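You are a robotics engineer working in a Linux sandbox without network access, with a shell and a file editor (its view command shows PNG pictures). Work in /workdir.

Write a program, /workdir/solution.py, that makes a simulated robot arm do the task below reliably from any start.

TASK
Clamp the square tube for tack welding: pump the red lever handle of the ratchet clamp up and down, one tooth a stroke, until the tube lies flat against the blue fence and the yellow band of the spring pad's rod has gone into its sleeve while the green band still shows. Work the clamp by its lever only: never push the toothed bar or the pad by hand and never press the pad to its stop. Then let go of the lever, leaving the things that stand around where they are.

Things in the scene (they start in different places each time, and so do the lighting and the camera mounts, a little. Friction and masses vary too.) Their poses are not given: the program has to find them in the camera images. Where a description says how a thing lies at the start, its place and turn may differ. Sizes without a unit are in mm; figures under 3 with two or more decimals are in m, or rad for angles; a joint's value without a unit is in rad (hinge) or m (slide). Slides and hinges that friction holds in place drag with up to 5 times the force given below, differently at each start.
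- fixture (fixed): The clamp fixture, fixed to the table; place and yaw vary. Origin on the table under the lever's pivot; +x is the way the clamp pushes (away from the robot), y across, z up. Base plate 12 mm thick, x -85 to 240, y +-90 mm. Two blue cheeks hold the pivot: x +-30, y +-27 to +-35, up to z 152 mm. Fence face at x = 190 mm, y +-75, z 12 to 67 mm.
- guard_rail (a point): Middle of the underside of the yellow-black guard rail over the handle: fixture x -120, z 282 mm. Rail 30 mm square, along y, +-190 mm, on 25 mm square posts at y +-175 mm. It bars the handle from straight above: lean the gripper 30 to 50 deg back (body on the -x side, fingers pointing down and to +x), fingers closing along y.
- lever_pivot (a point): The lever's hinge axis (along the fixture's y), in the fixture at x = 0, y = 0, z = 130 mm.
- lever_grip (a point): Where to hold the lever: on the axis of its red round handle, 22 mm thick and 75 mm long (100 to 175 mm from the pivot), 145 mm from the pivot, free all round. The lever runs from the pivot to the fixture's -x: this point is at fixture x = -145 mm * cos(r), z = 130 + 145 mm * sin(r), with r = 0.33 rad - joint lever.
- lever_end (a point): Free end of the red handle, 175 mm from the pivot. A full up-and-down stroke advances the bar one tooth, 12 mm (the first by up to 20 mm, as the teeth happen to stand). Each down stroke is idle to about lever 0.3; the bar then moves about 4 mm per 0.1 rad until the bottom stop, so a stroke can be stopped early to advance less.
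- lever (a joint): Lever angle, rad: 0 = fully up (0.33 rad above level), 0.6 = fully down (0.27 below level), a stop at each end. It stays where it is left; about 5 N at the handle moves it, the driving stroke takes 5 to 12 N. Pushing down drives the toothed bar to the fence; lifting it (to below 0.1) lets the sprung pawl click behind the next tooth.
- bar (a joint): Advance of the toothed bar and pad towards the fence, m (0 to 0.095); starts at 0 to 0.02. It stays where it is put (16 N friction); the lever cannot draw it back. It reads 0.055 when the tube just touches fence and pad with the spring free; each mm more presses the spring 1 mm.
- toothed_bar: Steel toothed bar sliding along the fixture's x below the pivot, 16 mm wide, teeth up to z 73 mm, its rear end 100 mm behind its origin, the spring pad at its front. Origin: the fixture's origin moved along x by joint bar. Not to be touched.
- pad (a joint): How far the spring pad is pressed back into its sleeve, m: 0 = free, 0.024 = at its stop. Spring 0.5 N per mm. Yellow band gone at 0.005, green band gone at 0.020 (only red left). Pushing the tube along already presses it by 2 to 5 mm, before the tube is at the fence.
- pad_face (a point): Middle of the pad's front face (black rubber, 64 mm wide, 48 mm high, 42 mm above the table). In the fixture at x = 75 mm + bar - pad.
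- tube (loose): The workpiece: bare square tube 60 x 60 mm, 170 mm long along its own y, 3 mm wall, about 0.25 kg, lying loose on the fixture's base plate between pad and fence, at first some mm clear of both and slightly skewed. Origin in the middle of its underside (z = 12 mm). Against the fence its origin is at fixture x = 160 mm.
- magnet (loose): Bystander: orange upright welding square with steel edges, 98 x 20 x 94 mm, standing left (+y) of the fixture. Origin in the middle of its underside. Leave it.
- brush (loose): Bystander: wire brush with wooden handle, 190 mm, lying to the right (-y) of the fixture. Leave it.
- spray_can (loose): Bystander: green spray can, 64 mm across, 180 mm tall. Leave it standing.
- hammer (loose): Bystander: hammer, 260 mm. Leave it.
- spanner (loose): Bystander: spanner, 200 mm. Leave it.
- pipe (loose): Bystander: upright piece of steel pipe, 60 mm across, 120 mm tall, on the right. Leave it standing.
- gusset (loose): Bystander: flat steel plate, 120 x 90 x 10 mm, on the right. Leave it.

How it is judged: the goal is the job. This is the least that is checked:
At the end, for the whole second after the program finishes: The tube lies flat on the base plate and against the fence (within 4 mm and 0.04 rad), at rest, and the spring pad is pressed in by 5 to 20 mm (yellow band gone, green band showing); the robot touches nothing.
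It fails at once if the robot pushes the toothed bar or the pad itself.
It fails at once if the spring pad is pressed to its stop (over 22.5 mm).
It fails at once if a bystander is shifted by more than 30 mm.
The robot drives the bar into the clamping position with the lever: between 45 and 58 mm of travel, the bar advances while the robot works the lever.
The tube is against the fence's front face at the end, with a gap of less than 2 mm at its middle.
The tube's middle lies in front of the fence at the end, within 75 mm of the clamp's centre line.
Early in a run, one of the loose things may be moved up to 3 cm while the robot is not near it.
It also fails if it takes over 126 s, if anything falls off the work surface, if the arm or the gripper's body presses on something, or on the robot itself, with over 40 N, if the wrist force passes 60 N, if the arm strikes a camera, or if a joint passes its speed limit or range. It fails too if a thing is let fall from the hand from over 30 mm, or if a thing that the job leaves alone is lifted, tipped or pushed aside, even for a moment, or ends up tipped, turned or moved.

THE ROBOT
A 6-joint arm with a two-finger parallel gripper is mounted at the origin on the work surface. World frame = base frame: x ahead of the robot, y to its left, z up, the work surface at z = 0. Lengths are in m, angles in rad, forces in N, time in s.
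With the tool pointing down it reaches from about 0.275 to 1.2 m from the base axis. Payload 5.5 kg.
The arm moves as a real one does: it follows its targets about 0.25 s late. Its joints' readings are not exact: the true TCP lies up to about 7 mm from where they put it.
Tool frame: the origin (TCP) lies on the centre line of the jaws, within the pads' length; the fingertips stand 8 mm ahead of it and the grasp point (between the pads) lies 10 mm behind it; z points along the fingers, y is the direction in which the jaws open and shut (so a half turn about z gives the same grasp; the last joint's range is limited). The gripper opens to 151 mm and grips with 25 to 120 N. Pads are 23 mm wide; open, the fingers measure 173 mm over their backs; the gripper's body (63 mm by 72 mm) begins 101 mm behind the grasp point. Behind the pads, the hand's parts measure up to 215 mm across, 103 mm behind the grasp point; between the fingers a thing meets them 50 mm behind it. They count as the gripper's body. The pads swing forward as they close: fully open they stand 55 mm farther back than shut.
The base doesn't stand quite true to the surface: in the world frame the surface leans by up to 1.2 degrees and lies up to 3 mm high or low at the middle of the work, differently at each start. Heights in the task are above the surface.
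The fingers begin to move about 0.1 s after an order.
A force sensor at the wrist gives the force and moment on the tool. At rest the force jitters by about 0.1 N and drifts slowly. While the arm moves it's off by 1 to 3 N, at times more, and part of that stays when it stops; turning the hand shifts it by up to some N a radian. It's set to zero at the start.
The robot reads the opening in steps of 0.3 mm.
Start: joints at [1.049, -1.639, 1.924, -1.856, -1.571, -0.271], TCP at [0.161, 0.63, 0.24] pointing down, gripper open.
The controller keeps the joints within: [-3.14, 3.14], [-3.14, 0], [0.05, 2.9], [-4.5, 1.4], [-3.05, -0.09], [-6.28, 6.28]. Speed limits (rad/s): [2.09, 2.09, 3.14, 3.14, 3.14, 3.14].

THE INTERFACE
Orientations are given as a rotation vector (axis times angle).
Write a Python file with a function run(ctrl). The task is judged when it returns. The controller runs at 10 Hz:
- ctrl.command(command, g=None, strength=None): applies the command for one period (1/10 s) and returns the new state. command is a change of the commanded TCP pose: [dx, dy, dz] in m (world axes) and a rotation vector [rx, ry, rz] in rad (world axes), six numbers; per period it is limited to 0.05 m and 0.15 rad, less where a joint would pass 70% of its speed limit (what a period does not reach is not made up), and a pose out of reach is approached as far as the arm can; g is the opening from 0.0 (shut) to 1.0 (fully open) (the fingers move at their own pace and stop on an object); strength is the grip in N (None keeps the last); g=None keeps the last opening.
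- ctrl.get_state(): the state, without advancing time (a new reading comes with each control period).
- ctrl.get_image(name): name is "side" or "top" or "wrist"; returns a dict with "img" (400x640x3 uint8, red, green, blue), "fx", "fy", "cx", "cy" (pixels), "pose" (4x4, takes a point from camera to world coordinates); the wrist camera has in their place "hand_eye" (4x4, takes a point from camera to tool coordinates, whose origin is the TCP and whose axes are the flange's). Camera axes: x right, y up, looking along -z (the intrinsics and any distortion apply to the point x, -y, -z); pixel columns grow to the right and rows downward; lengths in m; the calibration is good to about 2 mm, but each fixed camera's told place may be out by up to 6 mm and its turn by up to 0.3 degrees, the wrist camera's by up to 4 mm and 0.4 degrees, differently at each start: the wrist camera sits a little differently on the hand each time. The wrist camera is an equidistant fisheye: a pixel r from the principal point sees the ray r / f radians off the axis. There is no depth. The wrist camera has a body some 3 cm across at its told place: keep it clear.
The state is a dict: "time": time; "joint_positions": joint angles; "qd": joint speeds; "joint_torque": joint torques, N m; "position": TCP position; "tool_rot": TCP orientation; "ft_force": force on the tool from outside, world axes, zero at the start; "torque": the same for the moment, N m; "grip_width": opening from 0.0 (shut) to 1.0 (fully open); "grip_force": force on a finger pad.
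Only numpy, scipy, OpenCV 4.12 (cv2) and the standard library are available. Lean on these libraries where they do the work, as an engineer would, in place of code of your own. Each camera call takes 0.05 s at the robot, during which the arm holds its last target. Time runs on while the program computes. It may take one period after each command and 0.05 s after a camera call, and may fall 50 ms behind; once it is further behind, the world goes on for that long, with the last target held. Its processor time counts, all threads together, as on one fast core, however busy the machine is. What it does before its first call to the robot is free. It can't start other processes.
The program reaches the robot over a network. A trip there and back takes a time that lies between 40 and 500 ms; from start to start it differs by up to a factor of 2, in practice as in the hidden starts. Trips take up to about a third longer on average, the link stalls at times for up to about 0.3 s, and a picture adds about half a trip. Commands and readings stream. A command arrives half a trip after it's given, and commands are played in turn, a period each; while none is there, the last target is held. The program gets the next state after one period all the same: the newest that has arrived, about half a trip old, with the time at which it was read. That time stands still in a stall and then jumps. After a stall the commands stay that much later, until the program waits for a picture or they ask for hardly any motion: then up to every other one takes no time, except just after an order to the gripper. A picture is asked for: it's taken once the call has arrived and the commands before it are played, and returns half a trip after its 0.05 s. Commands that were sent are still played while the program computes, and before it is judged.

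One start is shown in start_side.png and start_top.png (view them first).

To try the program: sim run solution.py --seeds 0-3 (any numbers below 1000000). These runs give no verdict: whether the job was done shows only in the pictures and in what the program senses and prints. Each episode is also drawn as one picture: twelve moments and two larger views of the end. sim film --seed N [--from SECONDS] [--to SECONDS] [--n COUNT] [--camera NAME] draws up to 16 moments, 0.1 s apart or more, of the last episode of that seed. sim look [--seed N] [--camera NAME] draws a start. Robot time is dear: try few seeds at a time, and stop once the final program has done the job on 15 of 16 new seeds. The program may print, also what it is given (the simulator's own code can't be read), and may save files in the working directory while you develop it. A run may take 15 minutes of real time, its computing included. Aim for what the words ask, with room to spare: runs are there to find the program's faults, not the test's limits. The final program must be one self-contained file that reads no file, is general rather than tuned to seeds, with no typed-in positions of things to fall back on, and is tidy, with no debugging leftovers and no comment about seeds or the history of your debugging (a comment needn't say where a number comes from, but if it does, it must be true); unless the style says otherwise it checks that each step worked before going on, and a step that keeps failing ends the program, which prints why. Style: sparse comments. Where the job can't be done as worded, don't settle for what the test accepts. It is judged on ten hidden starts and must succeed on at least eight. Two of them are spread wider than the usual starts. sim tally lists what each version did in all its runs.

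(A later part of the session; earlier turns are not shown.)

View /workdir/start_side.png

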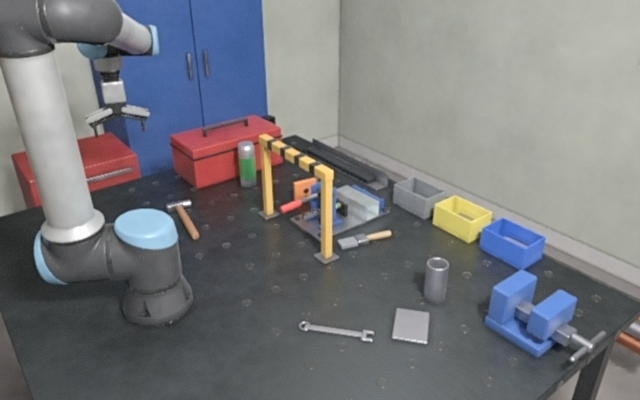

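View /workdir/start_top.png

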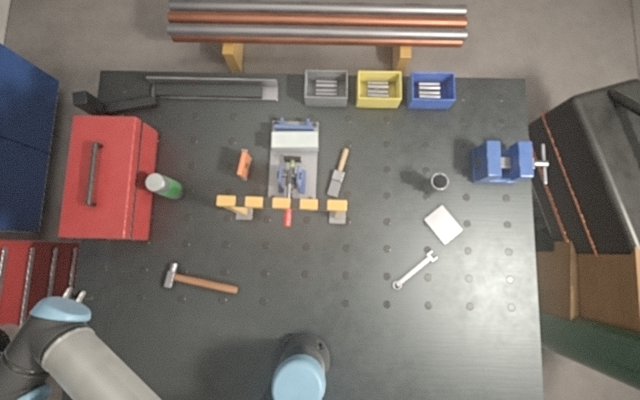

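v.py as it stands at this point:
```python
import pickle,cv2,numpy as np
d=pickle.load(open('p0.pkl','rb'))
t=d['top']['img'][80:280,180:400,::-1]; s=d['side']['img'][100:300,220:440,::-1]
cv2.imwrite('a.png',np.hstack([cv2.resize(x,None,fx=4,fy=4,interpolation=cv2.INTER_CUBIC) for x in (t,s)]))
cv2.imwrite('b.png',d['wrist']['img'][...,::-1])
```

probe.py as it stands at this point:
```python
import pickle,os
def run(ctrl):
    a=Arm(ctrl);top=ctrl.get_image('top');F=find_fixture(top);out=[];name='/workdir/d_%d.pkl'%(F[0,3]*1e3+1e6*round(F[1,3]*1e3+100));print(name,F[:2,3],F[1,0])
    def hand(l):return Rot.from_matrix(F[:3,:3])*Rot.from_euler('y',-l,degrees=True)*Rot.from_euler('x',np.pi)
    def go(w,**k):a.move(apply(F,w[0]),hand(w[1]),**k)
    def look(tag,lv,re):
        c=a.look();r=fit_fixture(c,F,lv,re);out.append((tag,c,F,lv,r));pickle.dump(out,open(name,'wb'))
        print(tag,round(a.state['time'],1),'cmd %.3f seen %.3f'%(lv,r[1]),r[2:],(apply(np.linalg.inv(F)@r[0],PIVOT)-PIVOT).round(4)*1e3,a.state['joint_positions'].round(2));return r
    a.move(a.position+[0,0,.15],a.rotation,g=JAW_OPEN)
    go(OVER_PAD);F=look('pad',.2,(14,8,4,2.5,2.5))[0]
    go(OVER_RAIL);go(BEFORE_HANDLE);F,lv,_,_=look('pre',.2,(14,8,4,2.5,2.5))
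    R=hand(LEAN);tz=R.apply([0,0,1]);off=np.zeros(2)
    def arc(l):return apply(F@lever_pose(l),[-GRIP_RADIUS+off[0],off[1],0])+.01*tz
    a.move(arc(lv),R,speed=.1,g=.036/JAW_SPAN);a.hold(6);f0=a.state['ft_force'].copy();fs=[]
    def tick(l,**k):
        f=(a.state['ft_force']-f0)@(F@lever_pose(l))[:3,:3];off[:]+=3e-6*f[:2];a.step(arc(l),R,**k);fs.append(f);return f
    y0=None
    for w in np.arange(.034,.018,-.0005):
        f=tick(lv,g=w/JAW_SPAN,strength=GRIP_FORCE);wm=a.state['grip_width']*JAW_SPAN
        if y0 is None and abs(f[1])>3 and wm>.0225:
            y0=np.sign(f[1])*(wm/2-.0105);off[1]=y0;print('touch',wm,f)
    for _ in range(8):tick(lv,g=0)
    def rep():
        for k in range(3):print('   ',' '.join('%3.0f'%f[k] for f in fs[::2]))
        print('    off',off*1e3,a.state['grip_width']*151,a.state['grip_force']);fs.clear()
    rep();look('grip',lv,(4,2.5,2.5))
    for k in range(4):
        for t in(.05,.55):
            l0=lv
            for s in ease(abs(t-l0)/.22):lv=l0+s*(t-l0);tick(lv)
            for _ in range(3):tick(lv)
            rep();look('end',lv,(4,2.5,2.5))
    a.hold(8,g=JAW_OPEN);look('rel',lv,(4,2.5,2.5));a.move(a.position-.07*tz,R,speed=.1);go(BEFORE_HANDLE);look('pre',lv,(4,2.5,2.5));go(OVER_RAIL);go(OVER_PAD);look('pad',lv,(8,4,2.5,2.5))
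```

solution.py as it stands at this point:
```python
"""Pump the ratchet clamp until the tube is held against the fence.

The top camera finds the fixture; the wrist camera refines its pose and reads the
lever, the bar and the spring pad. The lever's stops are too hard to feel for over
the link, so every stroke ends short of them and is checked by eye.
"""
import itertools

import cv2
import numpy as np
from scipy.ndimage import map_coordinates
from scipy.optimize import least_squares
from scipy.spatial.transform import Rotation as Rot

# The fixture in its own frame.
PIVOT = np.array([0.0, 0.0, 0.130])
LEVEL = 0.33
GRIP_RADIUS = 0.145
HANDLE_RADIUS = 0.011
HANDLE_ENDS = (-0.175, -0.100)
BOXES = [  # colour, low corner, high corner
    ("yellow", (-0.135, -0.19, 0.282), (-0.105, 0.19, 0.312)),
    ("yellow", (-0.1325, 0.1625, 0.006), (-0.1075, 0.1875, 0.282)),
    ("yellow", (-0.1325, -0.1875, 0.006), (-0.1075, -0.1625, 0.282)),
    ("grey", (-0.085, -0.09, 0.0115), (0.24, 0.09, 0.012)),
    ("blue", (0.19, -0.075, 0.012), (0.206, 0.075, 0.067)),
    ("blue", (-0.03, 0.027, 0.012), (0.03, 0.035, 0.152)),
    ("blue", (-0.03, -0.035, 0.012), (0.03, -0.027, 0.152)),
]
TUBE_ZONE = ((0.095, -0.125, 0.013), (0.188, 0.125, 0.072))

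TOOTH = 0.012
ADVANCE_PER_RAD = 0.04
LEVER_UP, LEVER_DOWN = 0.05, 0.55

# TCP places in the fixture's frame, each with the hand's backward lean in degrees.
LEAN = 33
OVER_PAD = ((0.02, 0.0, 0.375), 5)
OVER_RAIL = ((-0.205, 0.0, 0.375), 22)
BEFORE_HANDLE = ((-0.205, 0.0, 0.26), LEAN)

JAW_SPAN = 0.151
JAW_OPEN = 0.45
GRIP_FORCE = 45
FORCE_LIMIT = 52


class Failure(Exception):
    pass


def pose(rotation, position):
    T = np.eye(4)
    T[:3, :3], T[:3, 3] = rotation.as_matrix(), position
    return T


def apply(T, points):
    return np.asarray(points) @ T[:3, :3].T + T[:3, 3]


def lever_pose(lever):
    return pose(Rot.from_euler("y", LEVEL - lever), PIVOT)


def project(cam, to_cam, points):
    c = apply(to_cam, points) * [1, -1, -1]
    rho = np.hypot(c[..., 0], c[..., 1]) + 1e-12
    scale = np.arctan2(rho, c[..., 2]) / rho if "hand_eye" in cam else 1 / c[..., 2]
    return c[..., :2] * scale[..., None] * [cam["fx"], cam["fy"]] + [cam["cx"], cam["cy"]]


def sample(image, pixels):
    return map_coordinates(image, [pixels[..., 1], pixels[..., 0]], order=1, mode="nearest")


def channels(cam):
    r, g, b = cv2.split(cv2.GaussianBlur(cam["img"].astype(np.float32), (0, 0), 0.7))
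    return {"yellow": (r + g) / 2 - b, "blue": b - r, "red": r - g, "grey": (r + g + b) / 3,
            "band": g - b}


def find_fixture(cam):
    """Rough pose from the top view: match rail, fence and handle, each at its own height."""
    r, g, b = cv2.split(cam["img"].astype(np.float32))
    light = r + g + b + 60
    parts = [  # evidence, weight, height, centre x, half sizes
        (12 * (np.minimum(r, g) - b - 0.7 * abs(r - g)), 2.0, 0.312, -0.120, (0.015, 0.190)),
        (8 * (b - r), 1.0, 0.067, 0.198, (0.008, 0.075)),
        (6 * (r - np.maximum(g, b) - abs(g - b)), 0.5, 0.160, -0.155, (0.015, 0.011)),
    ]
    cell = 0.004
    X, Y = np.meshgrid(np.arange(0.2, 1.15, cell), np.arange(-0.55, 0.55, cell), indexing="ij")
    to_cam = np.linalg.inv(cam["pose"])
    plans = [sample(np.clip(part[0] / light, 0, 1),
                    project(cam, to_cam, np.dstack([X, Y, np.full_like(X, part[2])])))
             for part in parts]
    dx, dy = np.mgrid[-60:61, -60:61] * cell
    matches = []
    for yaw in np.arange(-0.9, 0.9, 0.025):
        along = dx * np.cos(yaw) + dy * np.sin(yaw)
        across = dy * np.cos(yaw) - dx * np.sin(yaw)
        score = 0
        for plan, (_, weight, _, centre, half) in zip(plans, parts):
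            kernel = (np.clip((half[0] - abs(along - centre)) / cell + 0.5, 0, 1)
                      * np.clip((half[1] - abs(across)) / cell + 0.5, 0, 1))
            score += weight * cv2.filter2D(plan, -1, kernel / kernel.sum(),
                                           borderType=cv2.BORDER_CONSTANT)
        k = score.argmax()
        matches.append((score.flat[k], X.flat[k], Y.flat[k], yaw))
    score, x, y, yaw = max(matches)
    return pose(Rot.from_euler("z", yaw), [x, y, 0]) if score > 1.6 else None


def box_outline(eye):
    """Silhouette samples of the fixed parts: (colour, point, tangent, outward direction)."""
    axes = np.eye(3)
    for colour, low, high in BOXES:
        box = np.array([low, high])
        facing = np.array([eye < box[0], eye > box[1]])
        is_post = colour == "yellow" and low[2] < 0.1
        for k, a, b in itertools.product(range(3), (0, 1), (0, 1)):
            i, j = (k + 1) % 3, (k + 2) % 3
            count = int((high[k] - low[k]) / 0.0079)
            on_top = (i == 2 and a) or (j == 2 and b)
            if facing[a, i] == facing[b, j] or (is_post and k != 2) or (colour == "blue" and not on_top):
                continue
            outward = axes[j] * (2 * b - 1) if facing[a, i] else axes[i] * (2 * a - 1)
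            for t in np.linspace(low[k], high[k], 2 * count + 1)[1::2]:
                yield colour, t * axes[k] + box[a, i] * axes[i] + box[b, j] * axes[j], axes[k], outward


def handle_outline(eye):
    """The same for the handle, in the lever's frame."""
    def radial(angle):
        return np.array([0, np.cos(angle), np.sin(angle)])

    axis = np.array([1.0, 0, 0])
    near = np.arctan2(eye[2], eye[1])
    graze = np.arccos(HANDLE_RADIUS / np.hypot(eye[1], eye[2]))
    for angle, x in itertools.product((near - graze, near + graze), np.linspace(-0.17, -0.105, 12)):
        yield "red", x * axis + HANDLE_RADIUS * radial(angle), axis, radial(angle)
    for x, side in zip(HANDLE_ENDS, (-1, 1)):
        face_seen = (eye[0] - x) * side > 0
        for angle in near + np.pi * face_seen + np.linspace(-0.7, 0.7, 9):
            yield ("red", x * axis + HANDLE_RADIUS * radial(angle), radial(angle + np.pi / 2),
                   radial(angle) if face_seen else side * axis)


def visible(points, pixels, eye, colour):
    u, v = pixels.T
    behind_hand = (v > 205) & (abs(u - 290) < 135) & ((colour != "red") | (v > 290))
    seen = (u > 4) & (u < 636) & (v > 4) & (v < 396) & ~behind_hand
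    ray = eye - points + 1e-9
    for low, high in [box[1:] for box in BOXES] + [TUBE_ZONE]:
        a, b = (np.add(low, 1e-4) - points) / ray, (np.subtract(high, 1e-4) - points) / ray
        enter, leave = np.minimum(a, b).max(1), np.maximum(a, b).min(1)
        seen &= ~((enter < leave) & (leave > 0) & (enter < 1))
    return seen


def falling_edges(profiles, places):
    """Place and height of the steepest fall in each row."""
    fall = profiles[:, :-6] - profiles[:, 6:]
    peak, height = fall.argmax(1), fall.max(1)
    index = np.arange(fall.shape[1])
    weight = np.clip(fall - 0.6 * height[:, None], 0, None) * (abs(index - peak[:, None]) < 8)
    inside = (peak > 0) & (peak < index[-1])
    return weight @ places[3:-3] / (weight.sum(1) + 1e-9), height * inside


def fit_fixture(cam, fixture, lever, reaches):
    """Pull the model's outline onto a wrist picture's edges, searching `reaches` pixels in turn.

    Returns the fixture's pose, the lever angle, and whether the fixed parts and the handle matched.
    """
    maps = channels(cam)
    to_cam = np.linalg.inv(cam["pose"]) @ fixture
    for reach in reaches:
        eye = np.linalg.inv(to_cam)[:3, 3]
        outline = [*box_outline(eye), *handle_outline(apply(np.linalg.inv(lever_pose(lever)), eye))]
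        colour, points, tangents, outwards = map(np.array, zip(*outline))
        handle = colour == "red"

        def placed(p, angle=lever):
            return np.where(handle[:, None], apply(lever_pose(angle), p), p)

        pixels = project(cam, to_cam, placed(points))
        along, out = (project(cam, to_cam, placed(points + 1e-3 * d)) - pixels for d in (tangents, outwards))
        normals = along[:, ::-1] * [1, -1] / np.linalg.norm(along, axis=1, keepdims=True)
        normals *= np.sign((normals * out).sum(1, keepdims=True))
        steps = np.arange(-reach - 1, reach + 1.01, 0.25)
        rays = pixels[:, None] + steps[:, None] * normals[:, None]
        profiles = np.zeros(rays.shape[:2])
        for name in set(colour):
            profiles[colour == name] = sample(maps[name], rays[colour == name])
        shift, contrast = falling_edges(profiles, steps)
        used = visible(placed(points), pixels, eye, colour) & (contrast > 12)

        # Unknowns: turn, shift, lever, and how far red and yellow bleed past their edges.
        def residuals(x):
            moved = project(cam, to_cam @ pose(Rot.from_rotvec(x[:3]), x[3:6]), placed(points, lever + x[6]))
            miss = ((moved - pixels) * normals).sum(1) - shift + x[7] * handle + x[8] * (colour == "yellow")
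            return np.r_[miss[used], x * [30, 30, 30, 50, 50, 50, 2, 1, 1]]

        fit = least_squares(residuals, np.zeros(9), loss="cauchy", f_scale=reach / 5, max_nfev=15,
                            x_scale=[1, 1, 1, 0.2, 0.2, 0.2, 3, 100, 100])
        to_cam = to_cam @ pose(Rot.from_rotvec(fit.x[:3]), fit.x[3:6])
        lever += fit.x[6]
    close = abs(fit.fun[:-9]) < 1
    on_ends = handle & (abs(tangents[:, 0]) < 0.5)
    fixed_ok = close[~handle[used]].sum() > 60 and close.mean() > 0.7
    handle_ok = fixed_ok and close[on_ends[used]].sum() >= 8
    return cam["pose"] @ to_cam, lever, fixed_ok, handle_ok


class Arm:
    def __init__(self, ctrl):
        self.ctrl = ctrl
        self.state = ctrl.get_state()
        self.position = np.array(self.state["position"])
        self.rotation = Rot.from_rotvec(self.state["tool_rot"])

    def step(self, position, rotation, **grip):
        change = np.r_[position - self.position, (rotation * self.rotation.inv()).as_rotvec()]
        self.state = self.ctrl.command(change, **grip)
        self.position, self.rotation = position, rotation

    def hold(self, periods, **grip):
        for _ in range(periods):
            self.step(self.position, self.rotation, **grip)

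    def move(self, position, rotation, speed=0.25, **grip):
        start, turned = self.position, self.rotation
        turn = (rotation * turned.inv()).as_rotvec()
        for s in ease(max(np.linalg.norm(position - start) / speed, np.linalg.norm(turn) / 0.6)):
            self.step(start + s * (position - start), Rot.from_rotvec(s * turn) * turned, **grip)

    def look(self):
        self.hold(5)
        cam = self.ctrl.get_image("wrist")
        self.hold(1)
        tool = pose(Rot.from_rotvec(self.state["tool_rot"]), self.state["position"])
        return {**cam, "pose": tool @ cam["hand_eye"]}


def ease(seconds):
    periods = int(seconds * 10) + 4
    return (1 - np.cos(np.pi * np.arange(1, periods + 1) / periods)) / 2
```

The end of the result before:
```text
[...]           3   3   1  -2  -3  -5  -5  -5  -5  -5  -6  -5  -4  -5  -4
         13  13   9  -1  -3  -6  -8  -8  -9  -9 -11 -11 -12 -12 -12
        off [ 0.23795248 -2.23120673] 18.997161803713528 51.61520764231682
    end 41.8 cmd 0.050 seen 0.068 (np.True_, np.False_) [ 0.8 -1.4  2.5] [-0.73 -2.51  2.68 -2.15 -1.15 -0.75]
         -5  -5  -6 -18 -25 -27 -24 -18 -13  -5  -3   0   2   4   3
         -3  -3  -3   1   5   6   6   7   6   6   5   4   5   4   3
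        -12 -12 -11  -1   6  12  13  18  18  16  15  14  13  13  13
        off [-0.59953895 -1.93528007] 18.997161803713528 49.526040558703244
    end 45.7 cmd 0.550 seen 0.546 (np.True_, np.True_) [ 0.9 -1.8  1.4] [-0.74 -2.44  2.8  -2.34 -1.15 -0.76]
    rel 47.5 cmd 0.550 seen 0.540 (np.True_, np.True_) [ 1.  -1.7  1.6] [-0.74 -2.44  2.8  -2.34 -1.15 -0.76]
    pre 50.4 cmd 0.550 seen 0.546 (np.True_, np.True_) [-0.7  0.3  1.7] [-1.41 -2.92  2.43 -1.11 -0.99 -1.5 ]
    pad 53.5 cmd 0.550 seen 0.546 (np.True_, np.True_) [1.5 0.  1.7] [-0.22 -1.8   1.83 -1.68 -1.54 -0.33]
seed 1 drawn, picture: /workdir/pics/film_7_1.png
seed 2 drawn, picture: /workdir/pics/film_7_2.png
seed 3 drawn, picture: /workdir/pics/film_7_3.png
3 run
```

```bash
cd /workdir; cat > v.py <<'E'
from solution import *
import pickle,glob
f=lambda x,k:cv2.resize(x,None,fx=k,fy=k,interpolation=cv2.INTER_CUBIC)
rows=[];r2=[]
for n in sorted(glob.glob('d_*.pkl')):
    o=pickle.load(open(n,'rb'));row=[]
    for i in(1,2,5,6,11,12):
        tag,c,F,lv,r=o[i];im=f(c['img'][120:280,255:355,::-1].copy(),3)
        T=np.linalg.inv(c['pose'])@r[0];eye=np.linalg.inv(T)[:3,3]
        for _,p,_,_ in handle_outline(apply(np.linalg.inv(lever_pose(r[1])),eye)):
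            q=project(c,T,apply(lever_pose(r[1]),p));cv2.circle(im,tuple(np.int32((q-[255,120])*3+1.5)),1,(0,255,0),-1)
        row.append(im)
    rows.append(np.hstack(row));r2.append(np.vstack([f(o[i][1]['img'][50:210,230:380,::-1],4) for i in(0,-1)]))
cv2.imwrite('a.png',np.vstack(rows));cv2.imwrite('b.png',np.hstack(r2))
E
python3 v.py
```

View /workdir/a.png

View /workdir/b.png

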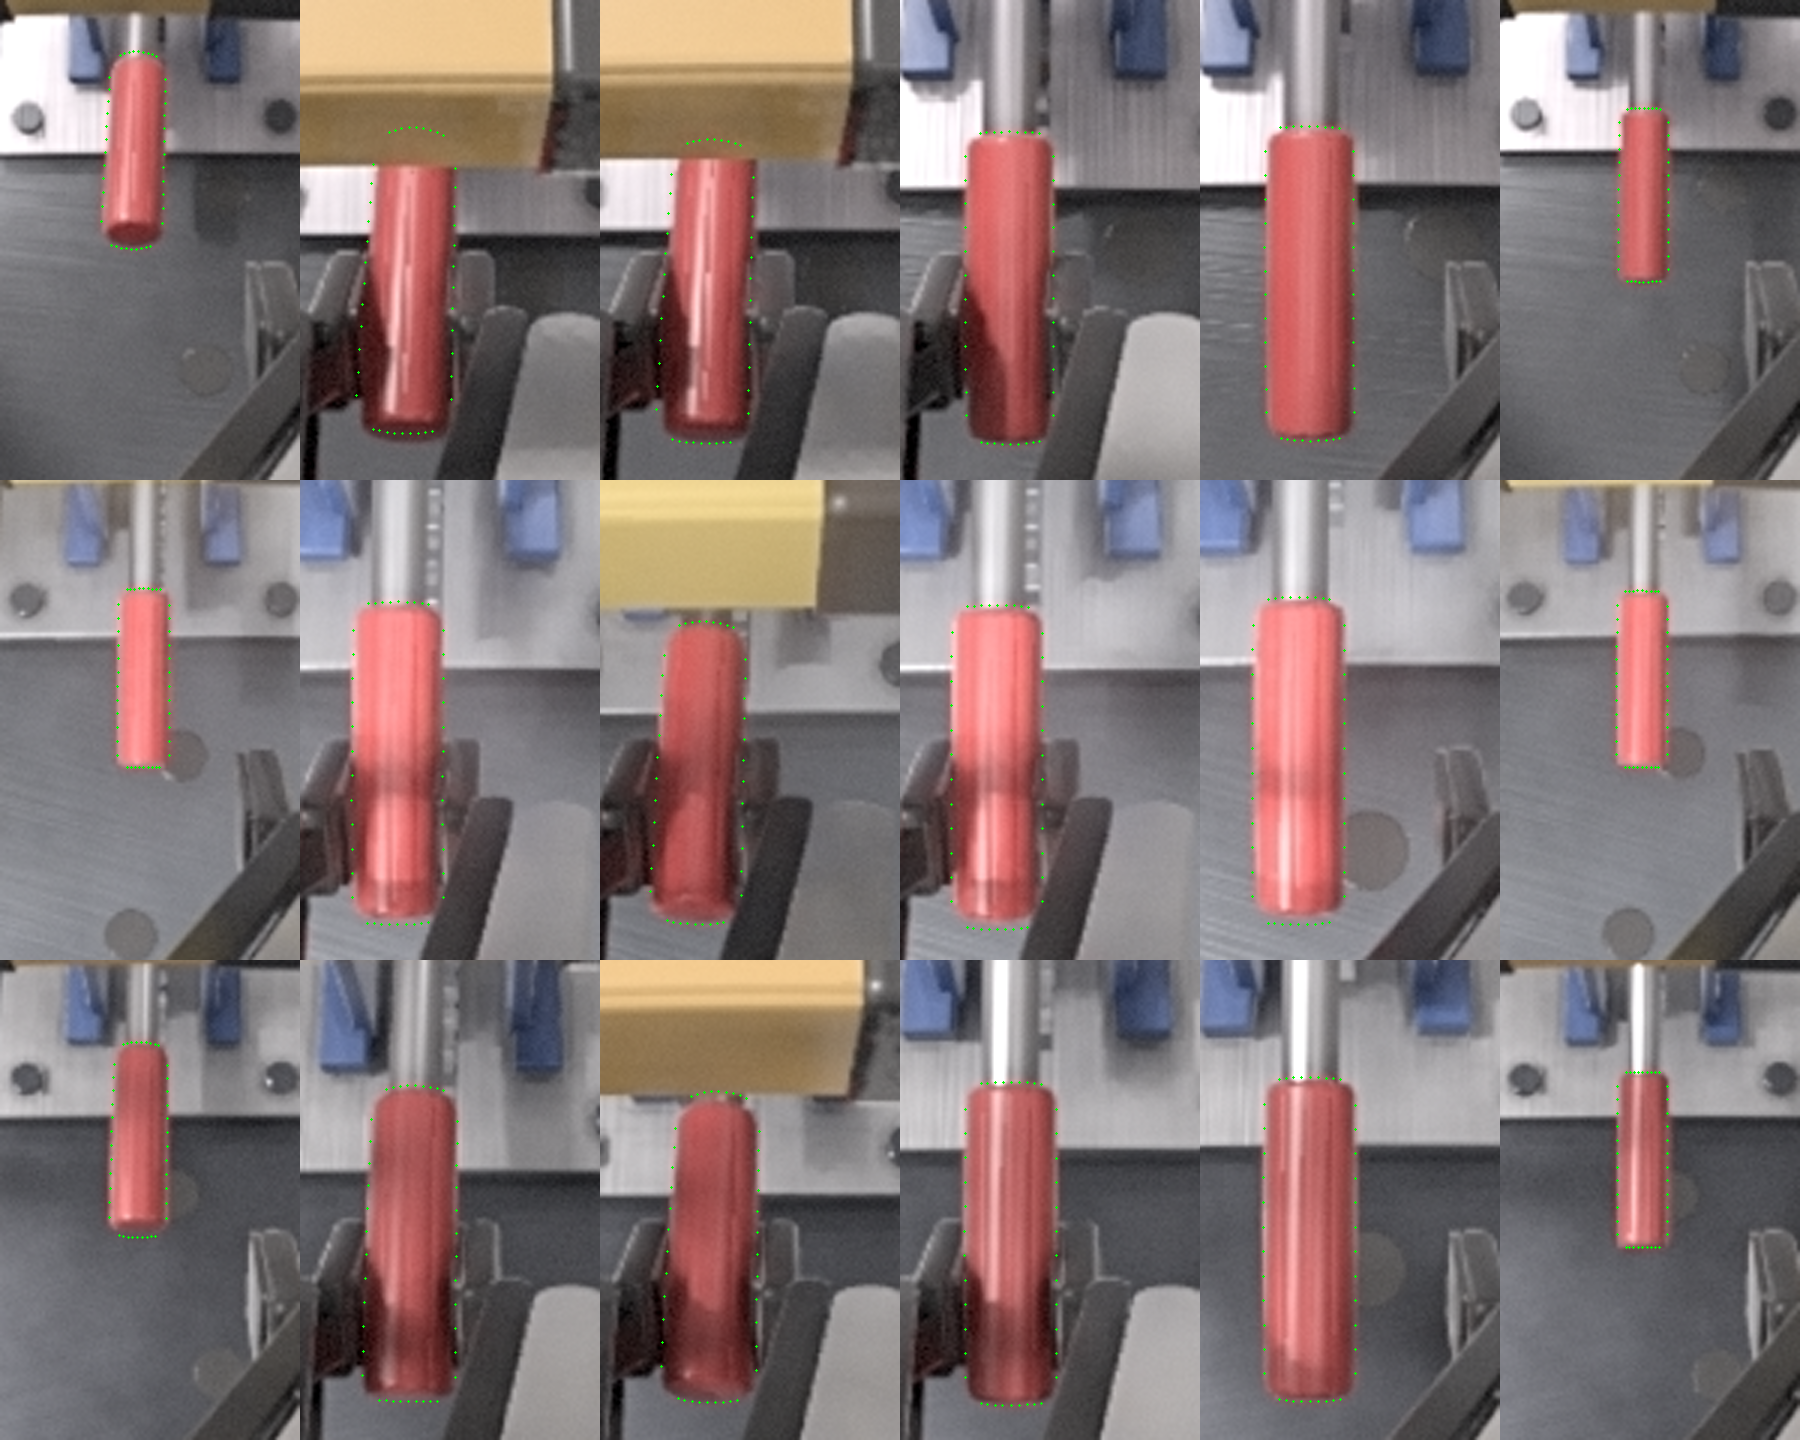

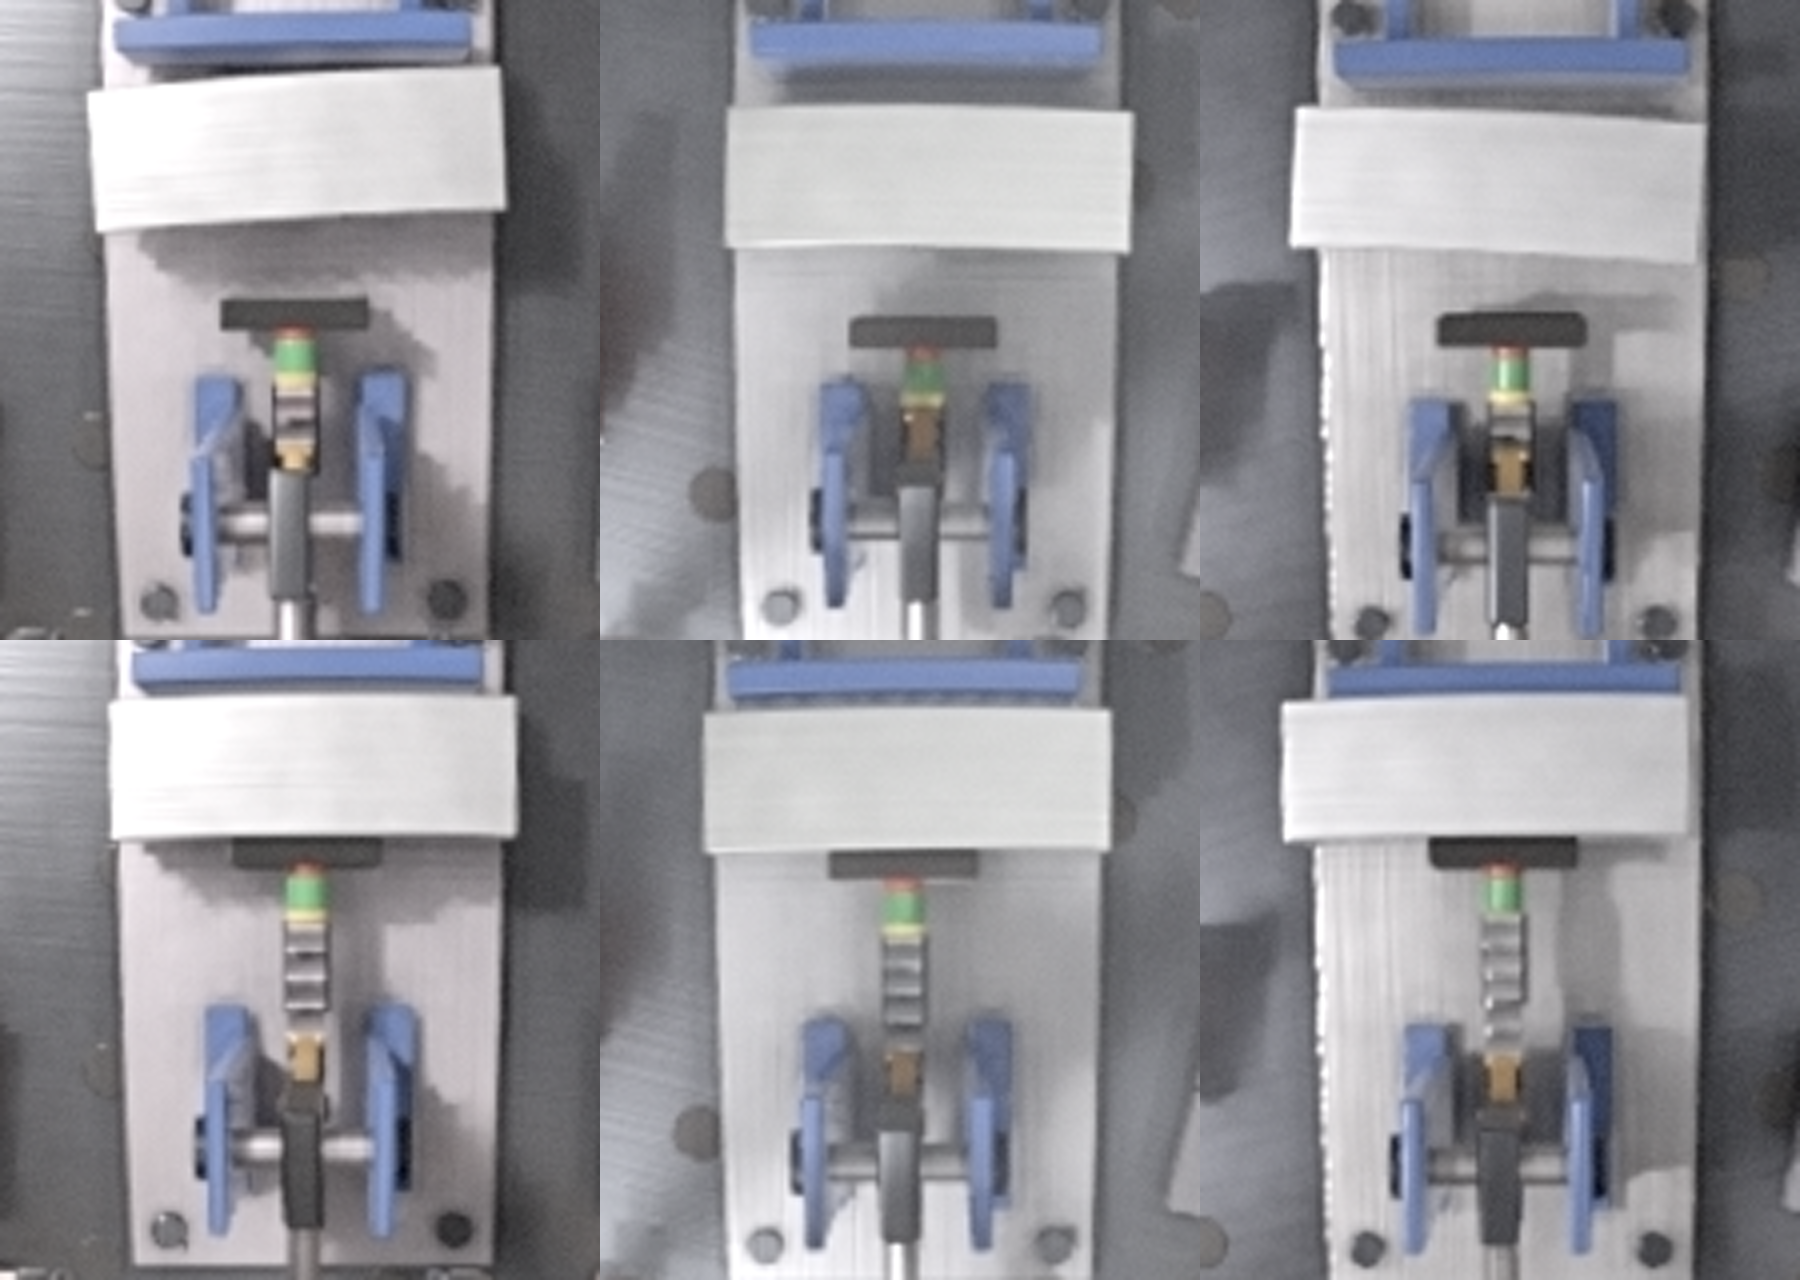

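```bash
cd /workdir; mkdir -p old; mv d_*.pkl old; python3 - <<'E'
s=open('solution.py').read()
s=s.replace('''OVER_RAIL = ((-0.205, 0.0, 0.375), 22)
BEFORE_HANDLE = ((-0.205, 0.0, 0.26), LEAN)''','''OVER_RAIL = ((-0.195, 0.05, 0.375), 15)
BESIDE_HANDLE = ((-0.200, 0.14, 0.255), 20)
OVER_HANDLE = ((-0.185, 0.0, 0.245), 22)''')
open('solution.py','w').write(s)
s=open('probe.py').read()
s=s.replace("go(OVER_RAIL);go(BEFORE_HANDLE);F,lv,_,_=look('pre',.2,(14,8,4,2.5,2.5))","go(OVER_RAIL);go(BESIDE_HANDLE);F,lv,_,_=look('pre',.25,(14,14,8,4,2.5,2.5));go(OVER_HANDLE);look('over',lv,(4,2.5,2.5))")
s=s.replace("a.move(a.position-.07*tz,R,speed=.1);go(BEFORE_HANDLE);look('pre',lv,(4,2.5,2.5))","go(OVER_HANDLE,speed=.15);look('over',lv,(4,2.5,2.5));go(BESIDE_HANDLE);look('pre',lv,(4,2.5,2.5))")
s=s.replace("fs.append(f);return f","fs.append(f);L.append((l,a.position,a.state,off.copy()));return f").replace("fs=[]","fs=[];L=[]")
s=s.replace("off[:]+=3e-6*f[:2]","off[:]+=np.array([0,3e-6])*f[:2]").replace("GRIP_FORCE","25")
s=s.replace("for k in range(4):","for gf,sp in((25,.22),(25,.22),(25,.08),(35,.22),(35,.22)):").replace("/.22):lv=l0+s*(t-l0);tick(lv)","/sp):lv=l0+s*(t-l0);tick(lv,strength=gf)").replace("range(3):tick(lv)","range(12):tick(lv)")
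s=s.replace("    a.hold(8,g=JAW_OPEN)","    pickle.dump((F,R,f0,L),open(name.replace('d_','l_'),'wb'))\n    a.hold(8,g=JAW_OPEN)")
open('probe.py','w').write(s)
E
cat solution.py probe.py > t.py; sim run t.py --seeds 4-5
```

```text
seed 4: ran (85.73 s, 0.64 s of it while the program computed)
  peaks (forces smoothed over 0.04 s; joint_speed as a share of its limit): {'wrist_N': 49.39, 'joint_speed': 0.35}
  printed:
    /workdir/d_22000640.pkl [ 0.64  -0.078] -0.2474039592545224
    pad 6.7 cmd 0.200 seen 0.507 (np.True_, np.True_) [5.2 2.1 0.3] [-0.4  -1.71  1.77 -1.72 -1.56 -0.15]
    pre 9.9 cmd 0.250 seen 0.484 (np.True_, np.True_) [1.7 1.3 1.1] [-0.09 -2.14  2.34 -2.12 -1.63  0.15]
    over 11.8 cmd 0.484 seen 0.525 (np.True_, np.True_) [-0.5 -1.5  1.6] [-0.53 -2.28  2.41 -2.08 -1.48 -0.26]
    touch 0.023187712201591514 [-3.58010688 -4.28088993  3.42812554]
          0   0   0   0   0   0   0   0   0   0   0   0  -2  -5  -6  -7  -6  -6  -6  -6  -6
          0   0   0   0   0   0   0   0   0   0   0   0  -3  -6 -10  -9  -4  -2  -1  -1  -1
          0   0   0   0   0   0   0   1   0   1   0   0   2   5   5   6   6   6   6   6   6
        off [ 0.         -1.28410813] 20.673381962864724 24.317301213741302
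    grip 19.4 cmd 0.484 seen 0.499 (np.True_, np.True_) [ 1.  -1.3  0.9] [-0.56 -2.08  2.73 -2.77 -1.41 -0.27]
         -6  -6  -2   6   9   7   5   1  -3  -9 -14 -20 -23 -25 -25 -24 -25 -25
         -1  -1  -1  -1  -1  -2  -2  -2  -2  -3  -2  -2  -2  -2  -1  -1  -1  -1
          6   6   1  -8  -9  -9 -10 -11 -12 -12 -13 -13 -12 -12 -12 -12 -12 -12
        off [ 0.         -1.46066946] 20.673381962864724 29.65665489435196
    end 23.9 cmd 0.050 seen 0.129 (np.True_, np.True_) [ 1.4 -1.1  1. ] [-0.56 -2.19  2.64 -2.57 -1.42 -0.26]
        -24 -25 -27 -46 -48 -42 -27 -17  -9  -3   0   2   1   2   4   4   4   4   4
         -1  -1  -1   0   1   1   1   2   3   2   2   3   3   3   3   3   3   3   3
        -12 -11 -10   4   8  12  11  11   9   8   8  10  11  11  11  11  11  11  11
        off [ 0.         -1.26244525] 20.673381962864724 27.496055960655212
    end 28.6 cmd 0.550 seen 0.573 (np.True_, np.True_) [ 0.9 -1.2  0.6] [-0.56 -2.05  2.74 -2.82 -1.41 -0.26]
          4   4   7  16  19  21  21  18  15  11   5  -1  -7 -10 -14 -15 -14 -14 -14
          2   2   2   1   1   1  -0  -2  -1  -1  -2  -2  -3  -3  -3  -3  -3  -2  -3
         11  11   7  -3  -5  -8  -7  -7  -8 -10 -10 -11 -12 -12 -12 -12 -12 -12 -12
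        off [ 0.         -1.38152596] 20.394011936339524 29.815005362033844
    end 33.4 cmd 0.050 seen 0.131 (np.True_, np.True_) [ 1.5 -1.1  0.8] [-0.55 -2.19  2.64 -2.57 -1.42 -0.26]
        -14 -14 -17 -38 -38 -38 -24 -22 -11  -5  -1   3   4   6   7   7   7   7   7
         -3  -3  -2  -0  -0   0   2   3   3   2   3   4   4   3   3   3   3   3   3
        -12 -12 -10   3   6  11  11  16  15  14  12  12  11  11  11  11  11  11  11
        off [ 0.         -1.20548878] 20.394011936339524 28.77429485321045
    end 38.2 cmd 0.550 seen 0.577 (np.True_, np.True_) [ 0.9 -1.2  0.6] [-0.56 -2.05  2.74 -2.82 -1.41 -0.26]
          7   7   7  13  18  19  20  22  23  24  24  24  24  23  22  22  21  19  18  16  14  12  11   9   5   2  -0  -3  -6  -7  -9 -12 -13 -14 -15 -15 -15 -15 -15
          2   2   2   2   1   1   1   1   1   0   0  -0  -0  -1  -1  -1  -2  -1  -1  -1  -1  -1  -2  -2  -2  -3  -3  -3  -2  -3  -3  -2  -2  -2  -2  -2  -2  -2  -2
         11  11  10   2  -4  -4  -5  -7  -8  -9  -9  -9  -9  -9  -8  -9  -9  -9  -9  -9  -9  -9  -9 -10 -10 -11 -11 -11 -11 -12 -12 -13 -12 -12 -12 -13 -13 -13 -13
        off [ 0.         -1.41293167] 20.394011936339524 30.199609100818634
    end 47.0 cmd 0.050 seen 0.133 (np.True_, np.True_) [ 1.5 -1.1  0.7] [-0.55 -2.19  2.64 -2.57 -1.42 -0.26]
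        -15 -15 -15 -19 -27 -38 -39 -39 -39 -39 -33 -28 -23 -21 -22 -18 -14 -11  -8  -5  -3  -1   0   2   3   4   4   5   5   6   6   6   7   7   6   6   6   6   6
         -2  -2  -2  -2  -1   0   0   1   1   1   1   1   2   2   3   2   2   2   3   2   2   3   3   3   2   3   3   2   2   2   2   2   2   2   2   2   2   1   1
        -13 -13 -12 -10  -6   1   2   4   6   8   8   8   9  11  14  14  14  12  13  13  12  12  12  12  12  12  12  12  11  11  12  11  11  12  11  12  11  11  12
        off [ 0.         -1.07654081] 20.394011936339524 29.09769594669342
    end 55.8 cmd 0.550 seen 0.575 (np.True_, np.True_) [ 0.9 -1.2  0.6] [-0.56 -2.05  2.74 -2.82 -1.41 -0.26]
          6   6  11  18  20  25  25  22  20  16  12   5  -2  -6 -10 -11 -12 -11 -11
          1   1   1  -0  -1  -1  -1  -2  -3  -1  -3  -3  -4  -4  -4  -3  -3  -3  -3
         11  12   5  -3  -4  -7  -8  -7  -9  -9  -9 -11 -12 -13 -13 -13 -13 -13 -13
        off [ 0.         -1.29166021] 19.835271883289124 40.69984696434403
    end 60.5 cmd 0.050 seen 0.136 (np.True_, np.True_) [ 1.5 -1.1  0.7] [-0.55 -2.19  2.64 -2.57 -1.42 -0.26]
        -11 -11 -14 -35 -35 -36 -26 -23 -14  -6  -2   1   4   5   6   7   7   7   7
         -2  -3  -2  -1  -0  -1   0   2   2   2   2   3   2   3   2   2   3   2   2
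        -13 -13 -11   2   5  11  12  17  16  14  13  14  12  12  12  12  12  12  12
        off [ 0.        -1.1680843] 19.835271883289124 39.2903333902359
    end 65.3 cmd 0.550 seen 0.578 (np.True_, np.True_) [ 0.9 -1.3  0.6] [-0.56 -2.05  2.74 -2.82 -1.41 -0.26]
          7   6  11  18  21  25  26  23  21  17  12   5  -2  -6 -11 -12 -11 -11 -11
          2   2   2   1   0   1   0  -0  -1  -2  -2  -2  -3  -4  -3  -4  -3  -3  -3
         12  12   7  -2  -3  -7  -7  -7  -7  -8 -10 -11 -11 -13 -13 -13 -13 -13 -13
        off [ 0.         -1.31952446] 19.835271883289124 40.71109174343292
    end 70.1 cmd 0.050 seen 0.137 (np.True_, np.True_) [ 1.5 -1.1  0.9] [-0.55 -2.19  2.64 -2.57 -1.42 -0.26]
        -11 -11 -14 -35 -35 -37 -28 -22 -14  -8  -2   1   4   6   7   7   7   7   7
         -3  -3  -2  -1  -1  -0   0   2   3   3   2   3   3   2   3   2   3   3   3
        -13 -13 -11   2   6  12  12  17  17  16  14  13  12  13  12  12  12  12  13
        off [ 0.         -1.18080476] 19.835271883289124 39.32411313056946
    end 74.8 cmd 0.550 seen 0.582 (np.True_, np.True_) [ 0.8 -1.3  0.5] [-0.56 -2.05  2.74 -2.82 -1.41 -0.26]
    rel 76.8 cmd 0.550 seen 0.580 (np.True_, np.True_) [ 1.1 -1.3  0.8] [-0.56 -2.05  2.75 -2.81 -1.41 -0.26]
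    over 79.2 cmd 0.550 seen 0.594 (np.True_, np.True_) [-0.9 -0.9  1.7] [-0.53 -2.28  2.41 -2.08 -1.48 -0.26]
    pre 81.0 cmd 0.550 seen 0.561 (np.True_, np.True_) [-0.3  0.2  0.9] [-0.08 -2.13  2.33 -2.11 -1.63  0.16]
    pad 84.2 cmd 0.550 seen 0.574 (np.True_, np.True_) [-1.8 -1.1 -1.3] [-0.38 -1.69  1.75 -1.71 -1.57 -0.13]
seed 5: ran (87.38 s, 0.64 s of it while the program computed)
  peaks (forces smoothed over 0.04 s; joint_speed as a share of its limit): {'wrist_N': 36.6, 'joint_speed': 0.38}
  printed:
    /workdir/d_130000600.pkl [0.6  0.03] -0.12467473338522703
    pad 6.6 cmd 0.200 seen -0.249 (np.True_, np.True_) [ 7.3 -3.3  2.1] [-0.25 -1.78  1.83 -1.7  -1.56 -0.12]
    pre 10.0 cmd 0.250 seen 0.177 (np.True_, np.True_) [ 0.8  0.4 -0. ] [ 0.09 -2.22  2.37 -2.07 -1.63  0.22]
    over 12.0 cmd 0.177 seen 0.160 (np.True_, np.True_) [-0.4 -1.5  1.9] [-0.43 -2.42  2.46 -1.98 -1.45 -0.27]
          0   1   0   0   0   0   0   0   0   0   0   0   0   0   0  -1  -9 -10 -10 -10 -10
          0   0  -0   0   0  -0  -0   0  -0  -0  -0  -0  -0  -0  -0  -2  -2  -2  -2  -2  -2
          0   0  -0   0   0  -0  -0  -0  -0  -0   0   0  -0  -0  -0   0   4   4   4   4   4
        off [ 0.         -0.08076902] 20.95275198938992 24.09748613834381
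    grip 19.4 cmd 0.177 seen 0.191 (np.True_, np.True_) [ 0.2 -0.7  2.3] [-0.45 -2.35  2.72 -2.49 -1.39 -0.26]
        -11 -11 -11   8  11   5   1  -1  -1  -0   0
         -2  -2  -2  -3  -3  -3  -3  -4  -3  -3  -3
          4   4   3  -7  -9  -9 -10 -10 -10 -10 -10
        off [ 0.         -0.24820233] 20.673381962864724 27.042591869831085
    end 22.6 cmd 0.050 seen 0.081 (np.True_, np.True_) [ 0.3 -0.7  2.4] [-0.45 -2.36  2.69 -2.45 -1.39 -0.25]
          1   0   0  -7 -21 -26 -20 -11  -6  -3  -4  -1   1   2   3   4   4   4   4
         -3  -3  -3  -2  -1  -0  -0   1   1   2   2   1   3   2   2   2   2   2   2
        -10 -10 -10  -6   4   8  10   9   8   8  11  10  10  10   9   9   9  10  10
        off [ 0.         -0.17646564] 20.673381962864724 26.633252799510956
    end 27.6 cmd 0.550 seen 0.572 (np.True_, np.True_) [ 0.3 -0.9  2.2] [-0.44 -2.24  2.8  -2.7  -1.39 -0.25]
          4   3   3  15  17  19  21  20  19  15  11   7   2  -4  -5  -7  -6  -6  -5
          2   2   2   1   0   1  -0  -0  -1  -2  -2  -2  -3  -3  -3  -2  -2  -2  -2
         10  10  10  -2  -3  -4  -6  -6  -6  -8  -8  -9  -9  -9 -10 -10 -10 -11 -11
        off [ 0.         -0.29401075] 20.673381962864724 29.337358474731445
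    end 32.6 cmd 0.050 seen 0.090 (np.True_, np.True_) [ 0.5 -0.7  3.1] [-0.45 -2.36  2.69 -2.45 -1.39 -0.25]
         -5  -5  -6 -12 -27 -30 -24 -18 -14  -9  -4  -1   1   3   4   4   5   5   5
         -2  -2  -2  -2  -0  -0   0   0   2   2   3   2   3   2   3   2   2   3   3
        -11 -11 -11  -6   4   9  11  11  16  13  12  11  10   9  10  10   9   9  10
        off [ 0.         -0.17156414] 20.673381962864724 28.432089686393738
    end 37.7 cmd 0.550 seen 0.578 (np.True_, np.True_) [ 0.3 -0.8  2. ] [-0.44 -2.24  2.8  -2.7  -1.39 -0.25]
          5   5   5   7  15  16  16  18  20  22  22  22  22  21  20  20  20  18  18  16  15  13  12   9   6   4   3   0  -2  -3  -4  -7  -8  -9 -10 -10 -10 -10 -10
          2   2   2   2   1   1   0   0  -0  -0   0   0  -1  -1  -1  -1  -2  -1  -2  -1  -2  -2  -2  -2  -2  -2  -2  -2  -2  -2  -2  -2  -2  -2  -2  -2  -2  -2  -2
         10  10  10   7  -3  -3  -4  -5  -6  -8  -8  -8  -8  -8  -8  -8  -8  -8  -8  -8  -9  -9  -9  -9 -10 -10 -10 -10 -11 -11 -11 -11 -11 -11 -11 -11 -11 -11 -11
        off [ 0.         -0.39963123] 20.673381962864724 29.85783487558365
    end 46.6 cmd 0.050 seen 0.094 (np.True_, np.True_) [ 0.4 -0.7  2.8] [-0.45 -2.36  2.69 -2.45 -1.39 -0.25]
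        -10 -10 -10 -11 -15 -25 -32 -32 -34 -35 -32 -27 -23 -18 -17 -20 -16 -12  -9  -7  -6  -3  -2  -1  -0   1   1   2   3   3   3   4   4   4   4   4   4   4   4
         -2  -2  -2  -2  -1  -0   1   1   1   1   1   1   2   2   1   2   2   2   2   2   3   2   2   2   3   2   2   2   1   2   1   1   1   1   2   2   2   2   2
        -11 -11 -11 -10  -8  -2   1   3   5   7   8   8   8   7   9  13  13  13  12  12  12  11  11  11  10  11  10  10  10  10  10  10   9  10  10  10  10  10  10
        off [ 0.         -0.10652015] 20.673381962864724 28.647274374961853
    end 55.7 cmd 0.550 seen 0.583 (np.True_, np.True_) [ 0.2 -0.8  2.1] [-0.44 -2.24  2.8  -2.7  -1.39 -0.25]
          4   4   4  15  16  20  24  22  20  18  15  10   4  -1  -4  -7  -7  -6  -6
          1   1   1   0   0  -0  -1  -1  -1  -2  -2  -3  -4  -3  -3  -3  -3  -3  -3
         10  10  10  -2  -2  -4  -6  -7  -7  -7  -8 -10 -10 -11 -12 -11 -11 -12 -11
        off [ 0.         -0.29306425] 20.114641909814328 40.34891379023463
    end 60.7 cmd 0.050 seen 0.096 (np.True_, np.True_) [ 0.4 -0.7  3. ] [-0.45 -2.36  2.69 -2.45 -1.39 -0.25]
         -6  -6  -6 -13 -27 -31 -31 -19 -19 -11  -6  -1   1   2   4   4   4   4   4
         -2  -3  -3  -2  -1  -0   0   0   2   2   2   2   2   3   3   2   3   3   3
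        -11 -11 -11  -7   3   8  13  11  16  15  13  12  12  11  11  11  11  11  11
        off [ 0.         -0.18098085] 20.114641909814328 38.70282053947449
    end 65.7 cmd 0.550 seen 0.591 (np.True_, np.True_) [ 0.2 -0.8  1.9] [-0.44 -2.24  2.8  -2.7  -1.39 -0.25]
          4   4   4  15  15  21  25  24  21  19  14  10   4  -3  -5  -7  -7  -7  -6
          2   2   2   2   1   0   0  -1  -1  -2  -2  -2  -3  -3  -4  -3  -3  -2  -3
         11  11  11  -1  -1  -4  -7  -6  -6  -7  -7  -9 -10 -10 -12 -11 -11 -12 -11
        off [ 0.         -0.30432079] 20.114641909814328 40.44312208332485
    end 70.7 cmd 0.050 seen 0.100 (np.True_, np.True_) [ 0.4 -0.7  2.9] [-0.45 -2.36  2.69 -2.45 -1.39 -0.25]
         -6  -6  -7 -12 -27 -30 -30 -19 -19 -11  -6  -2  -0   3   4   4   4   4   4
         -2  -2  -2  -2  -1   0   0   1   3   2   3   3   3   3   2   3   3   3   3
        -12 -11 -11  -8   3   8  13  12  18  16  15  14  13  12  12  12  12  12  12
        off [ 0.        -0.1642084] 20.114641909814328 39.07684922218323
    end 75.6 cmd 0.550 seen 0.596 (np.True_, np.True_) [ 0.2 -0.8  1.8] [-0.44 -2.24  2.8  -2.7  -1.39 -0.25]
    rel 77.6 cmd 0.550 seen 0.593 (np.True_, np.True_) [ 0.4 -0.7  2.3] [-0.44 -2.24  2.8  -2.7  -1.39 -0.25]
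    over 80.2 cmd 0.550 seen 0.580 (np.True_, np.True_) [-0.8 -0.5  2.2] [-0.43 -2.42  2.46 -1.98 -1.45 -0.27]
    pre 82.3 cmd 0.550 seen 0.561 (np.True_, np.True_) [-0.2  0.3  0.7] [ 0.1  -2.21  2.37 -2.07 -1.64  0.22]
    pad 85.7 cmd 0.550 seen 0.573 (np.True_, np.True_) [-0.3 -0.1  0.1] [-0.27 -1.78  1.82 -1.7  -1.54 -0.13]
seed 4 drawn, picture: /workdir/pics/film_9_4.png
seed 5 drawn, picture: /workdir/pics/film_9_5.png
2 run
```

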